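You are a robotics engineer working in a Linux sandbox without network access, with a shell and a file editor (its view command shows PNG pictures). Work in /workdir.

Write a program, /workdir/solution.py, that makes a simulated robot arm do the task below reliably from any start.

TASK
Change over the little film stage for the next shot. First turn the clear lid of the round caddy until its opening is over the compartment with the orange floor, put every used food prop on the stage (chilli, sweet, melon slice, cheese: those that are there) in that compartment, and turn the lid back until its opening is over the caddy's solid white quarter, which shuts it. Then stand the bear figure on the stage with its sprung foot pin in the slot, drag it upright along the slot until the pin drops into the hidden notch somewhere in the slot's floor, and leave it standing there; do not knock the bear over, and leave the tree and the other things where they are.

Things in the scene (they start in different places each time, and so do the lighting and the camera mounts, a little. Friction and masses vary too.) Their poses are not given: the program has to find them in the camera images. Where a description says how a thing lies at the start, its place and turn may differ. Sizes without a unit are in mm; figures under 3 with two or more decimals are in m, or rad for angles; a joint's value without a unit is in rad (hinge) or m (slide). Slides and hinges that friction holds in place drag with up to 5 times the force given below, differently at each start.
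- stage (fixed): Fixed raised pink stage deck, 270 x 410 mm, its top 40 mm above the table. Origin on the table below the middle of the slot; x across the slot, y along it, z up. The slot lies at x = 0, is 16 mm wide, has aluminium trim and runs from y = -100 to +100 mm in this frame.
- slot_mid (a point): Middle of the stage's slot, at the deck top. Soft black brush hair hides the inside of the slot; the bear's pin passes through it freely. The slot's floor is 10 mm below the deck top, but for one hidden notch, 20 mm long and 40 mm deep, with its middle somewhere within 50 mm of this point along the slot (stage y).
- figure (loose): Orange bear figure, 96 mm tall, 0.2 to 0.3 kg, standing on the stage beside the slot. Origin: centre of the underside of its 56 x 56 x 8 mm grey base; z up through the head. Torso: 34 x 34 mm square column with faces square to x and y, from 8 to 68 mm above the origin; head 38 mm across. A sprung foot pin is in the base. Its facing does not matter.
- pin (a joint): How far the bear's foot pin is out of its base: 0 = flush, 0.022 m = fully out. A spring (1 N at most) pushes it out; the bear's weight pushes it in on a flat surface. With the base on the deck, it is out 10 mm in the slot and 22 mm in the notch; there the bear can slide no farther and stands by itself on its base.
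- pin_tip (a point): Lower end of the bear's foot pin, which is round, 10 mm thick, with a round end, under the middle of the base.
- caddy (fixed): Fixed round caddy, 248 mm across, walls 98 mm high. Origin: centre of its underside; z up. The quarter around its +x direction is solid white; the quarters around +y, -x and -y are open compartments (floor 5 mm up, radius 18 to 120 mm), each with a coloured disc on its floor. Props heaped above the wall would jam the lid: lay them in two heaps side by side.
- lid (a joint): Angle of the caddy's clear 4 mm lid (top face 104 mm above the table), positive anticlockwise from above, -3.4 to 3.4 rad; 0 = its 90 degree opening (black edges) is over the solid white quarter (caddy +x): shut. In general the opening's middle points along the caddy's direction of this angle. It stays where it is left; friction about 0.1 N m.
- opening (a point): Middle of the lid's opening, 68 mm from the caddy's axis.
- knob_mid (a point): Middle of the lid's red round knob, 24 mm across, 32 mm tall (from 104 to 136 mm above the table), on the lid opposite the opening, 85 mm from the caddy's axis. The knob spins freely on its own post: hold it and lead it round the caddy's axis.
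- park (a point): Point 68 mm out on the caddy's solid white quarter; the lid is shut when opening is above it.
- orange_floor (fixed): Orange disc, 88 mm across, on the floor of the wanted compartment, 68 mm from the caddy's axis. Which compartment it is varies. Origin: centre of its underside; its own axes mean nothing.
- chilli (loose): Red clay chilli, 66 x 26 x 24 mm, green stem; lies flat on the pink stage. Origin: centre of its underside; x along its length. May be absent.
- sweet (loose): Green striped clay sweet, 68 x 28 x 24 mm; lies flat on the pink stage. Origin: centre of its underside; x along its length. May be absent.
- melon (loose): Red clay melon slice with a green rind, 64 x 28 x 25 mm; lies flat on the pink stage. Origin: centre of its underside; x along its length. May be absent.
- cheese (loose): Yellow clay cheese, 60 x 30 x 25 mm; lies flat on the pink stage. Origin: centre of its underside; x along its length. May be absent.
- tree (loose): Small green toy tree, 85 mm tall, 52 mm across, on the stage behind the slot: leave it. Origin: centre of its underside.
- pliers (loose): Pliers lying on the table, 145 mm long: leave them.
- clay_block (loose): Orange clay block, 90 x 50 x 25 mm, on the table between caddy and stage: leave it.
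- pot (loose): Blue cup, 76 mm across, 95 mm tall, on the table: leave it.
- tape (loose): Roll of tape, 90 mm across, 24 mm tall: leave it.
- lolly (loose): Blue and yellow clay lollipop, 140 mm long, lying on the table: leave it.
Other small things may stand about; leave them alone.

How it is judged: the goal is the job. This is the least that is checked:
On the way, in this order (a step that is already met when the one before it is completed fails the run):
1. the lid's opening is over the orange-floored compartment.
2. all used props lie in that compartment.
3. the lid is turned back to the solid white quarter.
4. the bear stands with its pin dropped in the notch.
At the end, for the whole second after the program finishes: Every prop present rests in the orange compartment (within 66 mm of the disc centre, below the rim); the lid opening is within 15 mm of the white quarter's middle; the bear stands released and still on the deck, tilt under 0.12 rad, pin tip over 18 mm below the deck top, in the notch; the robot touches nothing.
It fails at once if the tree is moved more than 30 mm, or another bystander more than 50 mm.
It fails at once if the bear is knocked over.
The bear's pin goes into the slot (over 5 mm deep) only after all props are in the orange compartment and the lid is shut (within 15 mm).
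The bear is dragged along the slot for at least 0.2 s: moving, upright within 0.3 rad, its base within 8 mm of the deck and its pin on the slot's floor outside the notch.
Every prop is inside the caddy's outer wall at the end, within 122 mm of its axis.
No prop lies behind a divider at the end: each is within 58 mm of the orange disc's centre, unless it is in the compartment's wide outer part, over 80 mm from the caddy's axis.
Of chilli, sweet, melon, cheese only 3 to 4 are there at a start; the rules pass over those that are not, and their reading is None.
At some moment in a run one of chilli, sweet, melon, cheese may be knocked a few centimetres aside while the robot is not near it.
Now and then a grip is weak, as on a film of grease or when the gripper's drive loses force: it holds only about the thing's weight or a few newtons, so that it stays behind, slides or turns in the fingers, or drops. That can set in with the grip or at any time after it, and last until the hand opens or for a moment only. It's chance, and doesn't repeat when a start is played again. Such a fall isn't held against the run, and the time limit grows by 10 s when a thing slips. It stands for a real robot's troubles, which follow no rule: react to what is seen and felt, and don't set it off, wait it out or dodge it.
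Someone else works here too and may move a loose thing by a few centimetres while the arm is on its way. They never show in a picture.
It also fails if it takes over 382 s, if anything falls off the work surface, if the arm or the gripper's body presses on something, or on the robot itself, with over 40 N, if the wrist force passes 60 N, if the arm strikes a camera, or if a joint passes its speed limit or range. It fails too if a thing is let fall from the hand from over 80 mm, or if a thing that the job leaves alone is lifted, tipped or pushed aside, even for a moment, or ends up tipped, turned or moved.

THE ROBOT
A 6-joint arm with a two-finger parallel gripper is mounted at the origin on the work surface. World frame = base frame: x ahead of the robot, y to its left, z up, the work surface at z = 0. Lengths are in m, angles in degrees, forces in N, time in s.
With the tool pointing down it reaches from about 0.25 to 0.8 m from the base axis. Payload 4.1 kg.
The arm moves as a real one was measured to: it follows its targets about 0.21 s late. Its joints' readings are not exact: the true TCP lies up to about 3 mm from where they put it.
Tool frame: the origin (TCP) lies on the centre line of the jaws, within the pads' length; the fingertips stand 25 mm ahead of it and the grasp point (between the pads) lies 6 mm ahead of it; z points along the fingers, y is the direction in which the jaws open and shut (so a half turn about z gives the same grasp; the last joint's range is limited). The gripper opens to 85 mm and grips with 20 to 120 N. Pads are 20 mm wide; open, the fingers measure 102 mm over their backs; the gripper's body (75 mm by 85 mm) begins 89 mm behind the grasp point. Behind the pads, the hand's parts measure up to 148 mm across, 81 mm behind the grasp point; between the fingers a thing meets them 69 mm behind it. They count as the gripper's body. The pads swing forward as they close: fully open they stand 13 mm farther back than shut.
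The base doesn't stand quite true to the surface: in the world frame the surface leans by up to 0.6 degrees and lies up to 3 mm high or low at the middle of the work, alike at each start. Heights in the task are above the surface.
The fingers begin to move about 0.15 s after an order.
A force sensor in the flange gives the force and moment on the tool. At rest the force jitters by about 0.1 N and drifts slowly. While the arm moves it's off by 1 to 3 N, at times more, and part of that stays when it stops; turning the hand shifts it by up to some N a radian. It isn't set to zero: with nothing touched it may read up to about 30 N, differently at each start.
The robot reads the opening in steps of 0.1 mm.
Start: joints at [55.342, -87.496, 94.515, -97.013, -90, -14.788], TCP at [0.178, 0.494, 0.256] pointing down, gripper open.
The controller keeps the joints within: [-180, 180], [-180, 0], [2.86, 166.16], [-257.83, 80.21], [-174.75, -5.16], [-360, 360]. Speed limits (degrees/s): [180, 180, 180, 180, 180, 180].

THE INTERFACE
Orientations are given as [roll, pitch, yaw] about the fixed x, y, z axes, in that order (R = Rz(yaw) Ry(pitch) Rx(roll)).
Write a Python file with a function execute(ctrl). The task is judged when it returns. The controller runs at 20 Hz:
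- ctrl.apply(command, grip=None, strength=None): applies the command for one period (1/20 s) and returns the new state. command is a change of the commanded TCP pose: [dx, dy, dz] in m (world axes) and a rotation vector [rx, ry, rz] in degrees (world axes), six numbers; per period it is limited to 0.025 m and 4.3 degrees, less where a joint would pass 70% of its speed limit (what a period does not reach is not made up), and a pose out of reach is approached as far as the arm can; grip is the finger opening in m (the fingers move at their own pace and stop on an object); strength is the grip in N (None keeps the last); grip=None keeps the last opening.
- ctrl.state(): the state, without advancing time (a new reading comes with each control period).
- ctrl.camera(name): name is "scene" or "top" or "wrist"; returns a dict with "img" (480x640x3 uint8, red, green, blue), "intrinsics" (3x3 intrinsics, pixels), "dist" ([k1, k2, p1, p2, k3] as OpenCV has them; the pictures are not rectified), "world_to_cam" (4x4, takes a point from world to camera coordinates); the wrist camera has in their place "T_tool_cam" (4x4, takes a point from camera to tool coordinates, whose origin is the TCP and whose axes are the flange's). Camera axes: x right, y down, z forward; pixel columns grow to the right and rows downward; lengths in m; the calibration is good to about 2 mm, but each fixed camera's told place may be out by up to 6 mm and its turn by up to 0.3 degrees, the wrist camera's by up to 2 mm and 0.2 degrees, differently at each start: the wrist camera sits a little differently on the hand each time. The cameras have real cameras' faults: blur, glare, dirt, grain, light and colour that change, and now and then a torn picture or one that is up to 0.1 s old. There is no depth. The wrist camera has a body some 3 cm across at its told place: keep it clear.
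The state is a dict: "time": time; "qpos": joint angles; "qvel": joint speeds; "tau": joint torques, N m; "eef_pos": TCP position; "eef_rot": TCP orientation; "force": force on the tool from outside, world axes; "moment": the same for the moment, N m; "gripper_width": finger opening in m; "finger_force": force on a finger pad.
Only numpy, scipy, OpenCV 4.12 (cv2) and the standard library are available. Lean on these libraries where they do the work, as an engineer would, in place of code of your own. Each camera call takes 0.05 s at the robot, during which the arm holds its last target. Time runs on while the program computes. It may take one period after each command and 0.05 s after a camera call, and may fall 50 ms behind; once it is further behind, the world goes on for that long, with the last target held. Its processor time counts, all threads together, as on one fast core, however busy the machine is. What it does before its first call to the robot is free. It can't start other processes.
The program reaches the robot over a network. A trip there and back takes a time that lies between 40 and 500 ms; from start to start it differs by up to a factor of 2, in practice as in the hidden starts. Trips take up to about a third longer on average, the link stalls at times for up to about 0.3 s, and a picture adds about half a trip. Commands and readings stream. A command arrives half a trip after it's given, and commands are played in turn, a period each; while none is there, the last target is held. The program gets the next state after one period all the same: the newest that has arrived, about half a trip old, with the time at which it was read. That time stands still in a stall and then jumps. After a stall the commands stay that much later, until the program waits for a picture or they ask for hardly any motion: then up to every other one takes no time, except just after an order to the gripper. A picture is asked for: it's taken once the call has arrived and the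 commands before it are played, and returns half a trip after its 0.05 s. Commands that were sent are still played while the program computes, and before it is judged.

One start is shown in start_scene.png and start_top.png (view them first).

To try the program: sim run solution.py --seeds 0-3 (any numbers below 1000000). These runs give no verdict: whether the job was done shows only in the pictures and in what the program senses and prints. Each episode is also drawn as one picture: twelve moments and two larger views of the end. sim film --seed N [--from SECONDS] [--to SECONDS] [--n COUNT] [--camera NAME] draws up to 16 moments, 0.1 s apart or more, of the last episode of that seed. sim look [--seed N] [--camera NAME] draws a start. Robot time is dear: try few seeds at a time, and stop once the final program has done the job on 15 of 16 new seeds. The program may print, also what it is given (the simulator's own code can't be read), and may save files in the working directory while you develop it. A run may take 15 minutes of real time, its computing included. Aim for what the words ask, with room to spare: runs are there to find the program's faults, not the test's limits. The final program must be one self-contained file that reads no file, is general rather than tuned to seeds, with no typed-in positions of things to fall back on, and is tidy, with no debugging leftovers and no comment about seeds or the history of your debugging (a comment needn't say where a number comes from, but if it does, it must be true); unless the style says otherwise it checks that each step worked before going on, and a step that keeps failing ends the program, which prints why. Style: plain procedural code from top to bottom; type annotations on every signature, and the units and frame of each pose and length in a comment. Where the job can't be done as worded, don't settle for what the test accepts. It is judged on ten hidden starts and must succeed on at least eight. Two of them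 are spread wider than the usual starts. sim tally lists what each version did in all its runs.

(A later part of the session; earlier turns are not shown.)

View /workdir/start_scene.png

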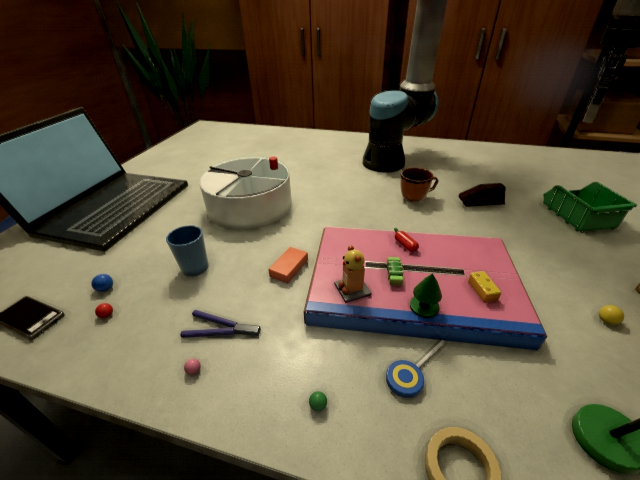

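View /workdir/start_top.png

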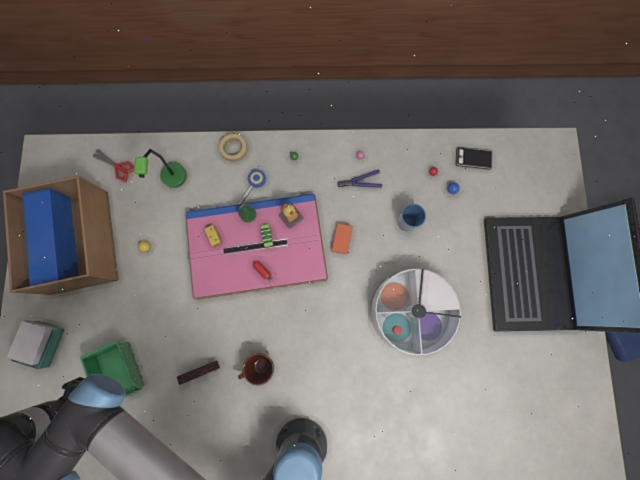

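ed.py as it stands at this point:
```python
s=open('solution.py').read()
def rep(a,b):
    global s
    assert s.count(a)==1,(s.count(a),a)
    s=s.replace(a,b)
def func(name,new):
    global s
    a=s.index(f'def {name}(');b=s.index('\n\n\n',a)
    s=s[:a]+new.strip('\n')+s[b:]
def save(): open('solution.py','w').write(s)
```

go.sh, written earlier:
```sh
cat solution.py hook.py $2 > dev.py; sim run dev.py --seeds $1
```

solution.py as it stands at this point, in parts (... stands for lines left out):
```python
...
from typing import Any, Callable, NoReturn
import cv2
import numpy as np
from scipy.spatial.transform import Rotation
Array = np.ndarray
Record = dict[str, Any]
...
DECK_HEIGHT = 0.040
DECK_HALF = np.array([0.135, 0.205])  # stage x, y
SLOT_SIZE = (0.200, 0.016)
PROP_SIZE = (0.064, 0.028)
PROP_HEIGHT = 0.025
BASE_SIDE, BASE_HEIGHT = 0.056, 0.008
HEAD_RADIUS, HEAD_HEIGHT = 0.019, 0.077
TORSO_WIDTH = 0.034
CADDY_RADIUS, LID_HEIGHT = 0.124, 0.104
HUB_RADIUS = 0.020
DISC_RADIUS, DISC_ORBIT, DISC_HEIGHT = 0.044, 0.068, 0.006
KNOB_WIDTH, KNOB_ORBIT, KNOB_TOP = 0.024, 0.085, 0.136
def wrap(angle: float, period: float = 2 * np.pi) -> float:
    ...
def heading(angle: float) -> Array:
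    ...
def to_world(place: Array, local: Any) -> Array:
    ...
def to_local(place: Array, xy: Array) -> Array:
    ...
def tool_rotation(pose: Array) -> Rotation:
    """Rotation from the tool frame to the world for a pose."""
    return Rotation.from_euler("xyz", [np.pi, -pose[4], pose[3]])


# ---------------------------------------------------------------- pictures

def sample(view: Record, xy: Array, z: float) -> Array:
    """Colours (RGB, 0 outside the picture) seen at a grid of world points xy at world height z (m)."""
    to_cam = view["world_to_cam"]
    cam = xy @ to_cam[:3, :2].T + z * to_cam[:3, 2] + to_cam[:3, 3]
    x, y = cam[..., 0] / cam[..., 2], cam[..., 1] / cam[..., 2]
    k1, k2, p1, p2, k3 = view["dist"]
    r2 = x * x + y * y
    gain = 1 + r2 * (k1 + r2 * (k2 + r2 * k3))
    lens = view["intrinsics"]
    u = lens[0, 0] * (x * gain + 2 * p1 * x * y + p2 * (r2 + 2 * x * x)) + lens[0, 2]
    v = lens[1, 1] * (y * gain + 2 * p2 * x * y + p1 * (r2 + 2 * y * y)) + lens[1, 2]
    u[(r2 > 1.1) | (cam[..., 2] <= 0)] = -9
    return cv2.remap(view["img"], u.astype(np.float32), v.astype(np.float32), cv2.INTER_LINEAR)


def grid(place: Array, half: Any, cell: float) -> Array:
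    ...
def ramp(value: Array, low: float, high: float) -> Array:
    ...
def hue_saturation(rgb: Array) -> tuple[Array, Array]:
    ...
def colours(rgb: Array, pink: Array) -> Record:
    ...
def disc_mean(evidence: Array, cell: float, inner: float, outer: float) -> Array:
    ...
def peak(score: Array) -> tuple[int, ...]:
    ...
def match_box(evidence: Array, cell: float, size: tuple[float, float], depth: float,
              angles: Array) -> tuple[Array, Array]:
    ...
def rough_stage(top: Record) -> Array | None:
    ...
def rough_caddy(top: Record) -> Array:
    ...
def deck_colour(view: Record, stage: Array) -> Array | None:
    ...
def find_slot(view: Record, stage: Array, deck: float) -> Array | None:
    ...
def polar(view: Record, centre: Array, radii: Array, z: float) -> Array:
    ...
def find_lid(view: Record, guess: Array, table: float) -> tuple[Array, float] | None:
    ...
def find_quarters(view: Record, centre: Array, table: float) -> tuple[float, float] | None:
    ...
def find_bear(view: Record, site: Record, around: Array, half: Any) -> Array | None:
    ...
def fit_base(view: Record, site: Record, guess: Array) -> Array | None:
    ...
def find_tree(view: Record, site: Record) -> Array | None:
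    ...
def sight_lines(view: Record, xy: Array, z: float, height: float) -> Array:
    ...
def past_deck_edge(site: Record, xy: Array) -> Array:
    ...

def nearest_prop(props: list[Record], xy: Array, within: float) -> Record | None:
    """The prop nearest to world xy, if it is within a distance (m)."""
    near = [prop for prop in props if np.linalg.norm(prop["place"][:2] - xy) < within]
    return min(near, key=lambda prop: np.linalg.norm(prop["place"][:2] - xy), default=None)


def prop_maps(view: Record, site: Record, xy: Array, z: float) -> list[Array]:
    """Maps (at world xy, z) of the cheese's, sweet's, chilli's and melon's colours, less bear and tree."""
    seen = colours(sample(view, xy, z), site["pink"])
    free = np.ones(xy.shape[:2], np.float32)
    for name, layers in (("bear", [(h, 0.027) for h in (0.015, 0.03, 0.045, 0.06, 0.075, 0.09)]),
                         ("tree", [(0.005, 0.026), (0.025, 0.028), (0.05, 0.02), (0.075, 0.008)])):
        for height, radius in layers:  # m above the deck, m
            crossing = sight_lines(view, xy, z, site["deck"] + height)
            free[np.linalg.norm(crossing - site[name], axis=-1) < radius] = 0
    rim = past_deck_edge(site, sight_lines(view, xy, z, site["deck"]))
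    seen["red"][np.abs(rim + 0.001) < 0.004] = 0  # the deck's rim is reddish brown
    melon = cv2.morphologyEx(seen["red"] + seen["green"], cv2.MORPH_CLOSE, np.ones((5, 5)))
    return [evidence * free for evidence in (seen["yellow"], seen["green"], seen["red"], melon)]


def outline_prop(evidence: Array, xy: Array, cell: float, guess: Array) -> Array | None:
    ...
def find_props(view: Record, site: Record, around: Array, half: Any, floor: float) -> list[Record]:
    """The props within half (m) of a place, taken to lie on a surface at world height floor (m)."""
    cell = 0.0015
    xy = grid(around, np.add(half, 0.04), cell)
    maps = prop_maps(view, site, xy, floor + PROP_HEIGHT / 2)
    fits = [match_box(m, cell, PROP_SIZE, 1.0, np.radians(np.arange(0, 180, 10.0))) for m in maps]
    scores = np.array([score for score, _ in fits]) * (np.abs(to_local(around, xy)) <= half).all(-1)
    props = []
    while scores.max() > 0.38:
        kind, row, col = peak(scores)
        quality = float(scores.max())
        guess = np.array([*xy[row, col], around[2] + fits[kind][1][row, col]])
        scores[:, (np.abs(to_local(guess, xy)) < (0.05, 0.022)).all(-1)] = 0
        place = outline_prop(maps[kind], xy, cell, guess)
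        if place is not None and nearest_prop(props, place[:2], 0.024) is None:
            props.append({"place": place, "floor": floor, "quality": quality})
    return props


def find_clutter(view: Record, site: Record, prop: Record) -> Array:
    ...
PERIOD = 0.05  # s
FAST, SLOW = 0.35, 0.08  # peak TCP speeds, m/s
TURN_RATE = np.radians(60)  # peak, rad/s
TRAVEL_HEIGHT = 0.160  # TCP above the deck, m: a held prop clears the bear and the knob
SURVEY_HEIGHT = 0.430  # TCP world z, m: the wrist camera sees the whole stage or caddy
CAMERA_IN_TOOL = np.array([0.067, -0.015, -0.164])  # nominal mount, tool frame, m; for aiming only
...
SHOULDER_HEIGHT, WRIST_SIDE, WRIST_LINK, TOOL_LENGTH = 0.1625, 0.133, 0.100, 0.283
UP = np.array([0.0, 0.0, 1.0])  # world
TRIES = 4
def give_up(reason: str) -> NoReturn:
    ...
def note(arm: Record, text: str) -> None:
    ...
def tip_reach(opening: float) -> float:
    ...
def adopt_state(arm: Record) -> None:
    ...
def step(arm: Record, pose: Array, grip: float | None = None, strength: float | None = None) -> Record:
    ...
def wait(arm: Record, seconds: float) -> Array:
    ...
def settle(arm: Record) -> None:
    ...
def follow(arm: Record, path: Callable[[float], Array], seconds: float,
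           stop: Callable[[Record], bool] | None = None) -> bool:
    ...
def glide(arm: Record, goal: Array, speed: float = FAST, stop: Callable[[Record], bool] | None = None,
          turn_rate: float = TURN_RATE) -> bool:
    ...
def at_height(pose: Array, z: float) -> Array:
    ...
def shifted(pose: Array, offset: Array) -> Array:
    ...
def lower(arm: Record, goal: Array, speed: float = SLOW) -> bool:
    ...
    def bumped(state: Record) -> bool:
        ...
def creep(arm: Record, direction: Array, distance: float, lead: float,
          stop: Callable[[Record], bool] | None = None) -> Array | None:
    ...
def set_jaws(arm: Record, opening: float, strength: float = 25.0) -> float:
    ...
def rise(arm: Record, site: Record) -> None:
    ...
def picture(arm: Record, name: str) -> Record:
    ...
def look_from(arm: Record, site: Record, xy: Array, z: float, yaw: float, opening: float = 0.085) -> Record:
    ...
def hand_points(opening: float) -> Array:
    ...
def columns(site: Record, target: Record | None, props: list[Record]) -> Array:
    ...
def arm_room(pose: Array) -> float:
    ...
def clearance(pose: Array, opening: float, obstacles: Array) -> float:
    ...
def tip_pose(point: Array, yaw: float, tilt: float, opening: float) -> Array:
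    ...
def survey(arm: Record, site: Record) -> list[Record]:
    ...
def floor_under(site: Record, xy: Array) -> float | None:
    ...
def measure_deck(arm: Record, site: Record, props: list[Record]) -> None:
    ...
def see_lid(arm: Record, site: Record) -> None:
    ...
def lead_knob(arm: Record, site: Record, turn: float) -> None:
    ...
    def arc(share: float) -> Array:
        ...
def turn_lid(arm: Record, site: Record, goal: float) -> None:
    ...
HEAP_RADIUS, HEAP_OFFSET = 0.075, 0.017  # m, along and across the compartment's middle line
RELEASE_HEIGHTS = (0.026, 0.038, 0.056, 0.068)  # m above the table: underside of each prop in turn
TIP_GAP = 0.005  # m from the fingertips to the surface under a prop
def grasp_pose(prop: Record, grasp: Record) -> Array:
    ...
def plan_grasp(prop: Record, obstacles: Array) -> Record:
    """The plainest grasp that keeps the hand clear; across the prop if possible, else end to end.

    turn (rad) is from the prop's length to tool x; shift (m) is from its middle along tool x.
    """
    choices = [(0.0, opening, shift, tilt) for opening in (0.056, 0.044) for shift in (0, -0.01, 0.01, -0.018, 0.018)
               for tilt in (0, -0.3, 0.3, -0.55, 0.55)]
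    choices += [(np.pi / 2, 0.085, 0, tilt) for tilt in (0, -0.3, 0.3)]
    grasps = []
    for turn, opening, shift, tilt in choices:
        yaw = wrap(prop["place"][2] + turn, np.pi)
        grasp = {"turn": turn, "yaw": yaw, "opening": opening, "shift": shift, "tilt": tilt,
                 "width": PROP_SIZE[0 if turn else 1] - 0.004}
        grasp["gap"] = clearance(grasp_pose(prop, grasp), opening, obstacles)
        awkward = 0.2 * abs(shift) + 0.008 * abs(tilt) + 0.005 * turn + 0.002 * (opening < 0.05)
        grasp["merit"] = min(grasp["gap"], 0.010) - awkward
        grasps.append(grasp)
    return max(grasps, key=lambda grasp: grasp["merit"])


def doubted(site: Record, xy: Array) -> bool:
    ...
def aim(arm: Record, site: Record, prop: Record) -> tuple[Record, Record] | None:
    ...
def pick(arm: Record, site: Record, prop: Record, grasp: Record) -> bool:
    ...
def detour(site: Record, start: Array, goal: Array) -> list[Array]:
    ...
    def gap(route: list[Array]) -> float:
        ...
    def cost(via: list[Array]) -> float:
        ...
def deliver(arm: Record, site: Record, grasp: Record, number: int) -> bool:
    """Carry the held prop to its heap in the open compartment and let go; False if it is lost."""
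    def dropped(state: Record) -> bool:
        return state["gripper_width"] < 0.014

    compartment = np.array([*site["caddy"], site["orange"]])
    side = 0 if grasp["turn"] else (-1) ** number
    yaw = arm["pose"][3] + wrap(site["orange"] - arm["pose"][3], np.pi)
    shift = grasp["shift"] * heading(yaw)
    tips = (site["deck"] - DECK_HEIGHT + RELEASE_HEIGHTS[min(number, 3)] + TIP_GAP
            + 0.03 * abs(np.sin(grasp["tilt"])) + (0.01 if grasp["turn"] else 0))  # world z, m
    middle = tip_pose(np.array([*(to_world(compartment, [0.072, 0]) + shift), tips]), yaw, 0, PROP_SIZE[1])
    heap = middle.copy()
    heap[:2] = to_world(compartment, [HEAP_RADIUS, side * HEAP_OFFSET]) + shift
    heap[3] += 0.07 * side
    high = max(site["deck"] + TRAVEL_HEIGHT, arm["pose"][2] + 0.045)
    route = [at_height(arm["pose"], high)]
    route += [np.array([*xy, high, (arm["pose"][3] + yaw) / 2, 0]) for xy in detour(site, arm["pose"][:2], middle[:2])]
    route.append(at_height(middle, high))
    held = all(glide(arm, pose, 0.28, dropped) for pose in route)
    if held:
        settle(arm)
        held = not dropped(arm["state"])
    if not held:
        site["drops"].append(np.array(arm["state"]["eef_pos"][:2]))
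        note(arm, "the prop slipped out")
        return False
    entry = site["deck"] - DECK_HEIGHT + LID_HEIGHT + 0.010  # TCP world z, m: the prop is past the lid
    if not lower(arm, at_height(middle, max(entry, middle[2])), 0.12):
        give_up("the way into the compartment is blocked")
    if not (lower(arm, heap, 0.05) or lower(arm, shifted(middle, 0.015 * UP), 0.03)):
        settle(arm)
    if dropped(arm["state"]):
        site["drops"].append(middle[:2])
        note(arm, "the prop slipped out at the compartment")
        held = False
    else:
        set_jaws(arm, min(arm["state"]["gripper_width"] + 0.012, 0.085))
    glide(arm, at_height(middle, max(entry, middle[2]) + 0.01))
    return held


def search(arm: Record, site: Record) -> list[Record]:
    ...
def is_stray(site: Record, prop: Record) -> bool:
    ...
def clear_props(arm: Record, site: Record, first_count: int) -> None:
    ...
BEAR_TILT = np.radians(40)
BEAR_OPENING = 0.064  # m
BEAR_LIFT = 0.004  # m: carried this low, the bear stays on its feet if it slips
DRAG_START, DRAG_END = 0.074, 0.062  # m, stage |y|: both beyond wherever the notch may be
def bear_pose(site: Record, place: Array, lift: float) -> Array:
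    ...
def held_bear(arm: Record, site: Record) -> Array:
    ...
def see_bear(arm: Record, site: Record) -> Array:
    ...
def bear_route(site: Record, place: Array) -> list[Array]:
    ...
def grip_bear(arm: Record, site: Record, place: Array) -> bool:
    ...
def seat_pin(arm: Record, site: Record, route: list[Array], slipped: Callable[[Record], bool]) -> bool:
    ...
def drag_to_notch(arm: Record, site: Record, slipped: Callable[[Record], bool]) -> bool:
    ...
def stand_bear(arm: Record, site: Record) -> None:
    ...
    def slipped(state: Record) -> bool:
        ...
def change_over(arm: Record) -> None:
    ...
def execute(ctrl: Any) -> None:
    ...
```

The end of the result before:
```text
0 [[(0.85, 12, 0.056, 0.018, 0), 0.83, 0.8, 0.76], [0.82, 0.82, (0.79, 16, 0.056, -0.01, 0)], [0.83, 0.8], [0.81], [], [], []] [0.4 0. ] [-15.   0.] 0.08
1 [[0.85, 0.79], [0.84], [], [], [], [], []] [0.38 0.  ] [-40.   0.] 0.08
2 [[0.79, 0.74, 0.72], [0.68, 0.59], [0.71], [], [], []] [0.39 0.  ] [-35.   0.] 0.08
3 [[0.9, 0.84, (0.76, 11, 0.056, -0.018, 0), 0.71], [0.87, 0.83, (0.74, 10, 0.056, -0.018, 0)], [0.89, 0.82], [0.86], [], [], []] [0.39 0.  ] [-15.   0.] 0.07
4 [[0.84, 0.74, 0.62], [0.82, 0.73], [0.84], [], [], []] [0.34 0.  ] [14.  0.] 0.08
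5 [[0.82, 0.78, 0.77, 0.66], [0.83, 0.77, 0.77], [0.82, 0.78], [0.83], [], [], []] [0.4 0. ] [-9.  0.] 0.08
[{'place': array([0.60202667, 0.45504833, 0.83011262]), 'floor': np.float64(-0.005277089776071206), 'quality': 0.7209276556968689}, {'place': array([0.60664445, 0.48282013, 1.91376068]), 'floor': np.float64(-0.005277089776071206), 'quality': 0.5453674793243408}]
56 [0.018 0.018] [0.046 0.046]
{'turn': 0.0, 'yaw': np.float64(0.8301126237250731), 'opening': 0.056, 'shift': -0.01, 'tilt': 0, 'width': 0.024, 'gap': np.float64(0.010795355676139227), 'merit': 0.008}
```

```bash
cd /workdir; cat > e2.py <<'E'
from ed import *
rep('''            props.append({"place": place, "floor": floor, "quality": quality})
''','''            props.append({"place": place, "floor": floor, "quality": quality})
            maps[:, (np.abs(to_local(place, xy)) < (0.034, 0.016)).all(-1)] = 0
''')
rep("xy: Array, z: float) -> list[Array]:","xy: Array, z: float) -> Array:")
rep('''return [evidence * free for evidence in (seen["yellow"], seen["green"], seen["red"], melon)]''','''return free * np.array([seen["yellow"], seen["green"], seen["red"], melon])''')
rep("awkward = 0.2 * abs(shift)","awkward = 0.25 * abs(shift)")
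rep('min(grasp["gap"], 0.010) - awkward','min(grasp["gap"], 0.009) - awkward')
rep('''    side = 0 if grasp["turn"] else (-1) ** number
    yaw = arm["pose"][3] + wrap(site["orange"] - arm["pose"][3], np.pi)
''','''    side = 0 if grasp["turn"] else (-1) ** number * (0.7 if abs(grasp["shift"]) > 0.012 else 1)
    # A prop held off its middle goes in with the fingers on its outer half, where there is more room.
    turn = site["orange"] + np.pi * (grasp["shift"] < 0) - arm["pose"][3]
    yaw = arm["pose"][3] + wrap(turn, 2 * np.pi if grasp["shift"] else np.pi)
''')
rep('["gripper_width"] + 0.012, 0.085)','["gripper_width"] + 0.011, 0.085)')
save()
E
python3 e2.py; sh go.sh 9-12
```

```text
seed 9: ran (335.6 s, 5.62 s of it while the program computed)
  peaks (forces smoothed over 0.04 s; joint_speed as a share of its limit): {'wrist_N': 20.96, 'joint_speed': 0.49}; upsets: ['cheese knocked at 37.9 s']
  printed:
      16.4 s  deck felt at z = 0.0355 m
      38.1 s  lid at -179 degrees
      60.6 s  prop 1 is in the compartment
      83.7 s  prop 2 is in the compartment
     105.5 s  prop 3 is in the compartment
     127.5 s  prop 4 is in the compartment
     133.7 s  the stage is clear of props
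     157.0 s  lid at -1 degrees
     182.7 s  pin felt against the slot's wall at stage x = 0.0029 m
     253.0 s  lost the feel of the bear; taking it afresh
     264.1 s  the bear seems to have moved
     283.8 s  pin felt against the slot's wall at stage x = -0.0040 m
     325.5 s  notch felt, with 11 mm of play
     333.8 s  the bear stands in the notch, at stage x, y = -0.0001, 0.0380 m
     333.8 s  done
    log 9
seed 10: ran (187.84 s, 4.38 s of it while the program computed)
  peaks (forces smoothed over 0.04 s; joint_speed as a share of its limit): {'wrist_N': 18.24, 'joint_speed': 0.48}; upsets: ['sweet knocked at 15.7 s']
  printed:
      16.2 s  deck felt at z = 0.0349 m
      36.1 s  lid at 89 degrees
      56.2 s  prop 1 is in the compartment
      78.3 s  prop 2 is in the compartment
      99.6 s  prop 3 is in the compartment
     107.8 s  the stage is clear of props
     125.6 s  lid at -1 degrees
     150.8 s  pin felt against the slot's wall at stage x = -0.0032 m
     178.1 s  notch felt, with 11 mm of play
     186.2 s  the bear stands in the notch, at stage x, y = -0.0010, -0.0144 m
     186.2 s  done
    log 6
seed 11: ran (197.27 s, 5.1 s of it while the program computed)
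  peaks (forces smoothed over 0.04 s; joint_speed as a share of its limit): {'wrist_N': 25.71, 'joint_speed': 0.49}; upsets: ['melon knocked at 22.5 s']
  printed:
      14.1 s  deck felt at z = 0.0360 m
      31.7 s  lid at 87 degrees
      53.5 s  prop 1 is in the compartment
      75.2 s  prop 2 is in the compartment
      96.4 s  prop 3 is in the compartment
     116.2 s  prop 4 is in the compartment
     122.7 s  the stage is clear of props
     139.8 s  lid at 2 degrees
     163.7 s  pin felt against the slot's wall at stage x = -0.0021 m
     188.0 s  notch felt, with 11 mm of play
     195.6 s  the bear stands in the notch, at stage x, y = 0.0006, -0.0180 m
     195.6 s  done
    log 8
seed 12: ran (198.87 s, 5.08 s of it while the program computed)
  peaks (forces smoothed over 0.04 s; joint_speed as a share of its limit): {'wrist_N': 16.35, 'joint_speed': 0.5}; upsets: ['sweet knocked at 16.7 s']
  printed:
      15.7 s  deck felt at z = 0.0346 m
      32.0 s  lid at 89 degrees
      54.2 s  prop 1 is in the compartment
      76.2 s  prop 2 is in the compartment
      97.3 s  prop 3 is in the compartment
     117.4 s  prop 4 is in the compartment
     123.5 s  the stage is clear of props
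     140.2 s  lid at 1 degrees
     166.0 s  pin felt against the slot's wall at stage x = 0.0042 m
     189.5 s  notch felt, with 11 mm of play
     197.2 s  the bear stands in the notch, at stage x, y = 0.0007, -0.0275 m
     197.2 s  done
    log 7
seed 9 drawn, picture: /workdir/pics/film_20_9.png
seed 10 drawn, picture: /workdir/pics/film_20_10.png
seed 11 drawn, picture: /workdir/pics/film_20_11.png
seed 12 drawn, picture: /workdir/pics/film_20_12.png
4 run
```

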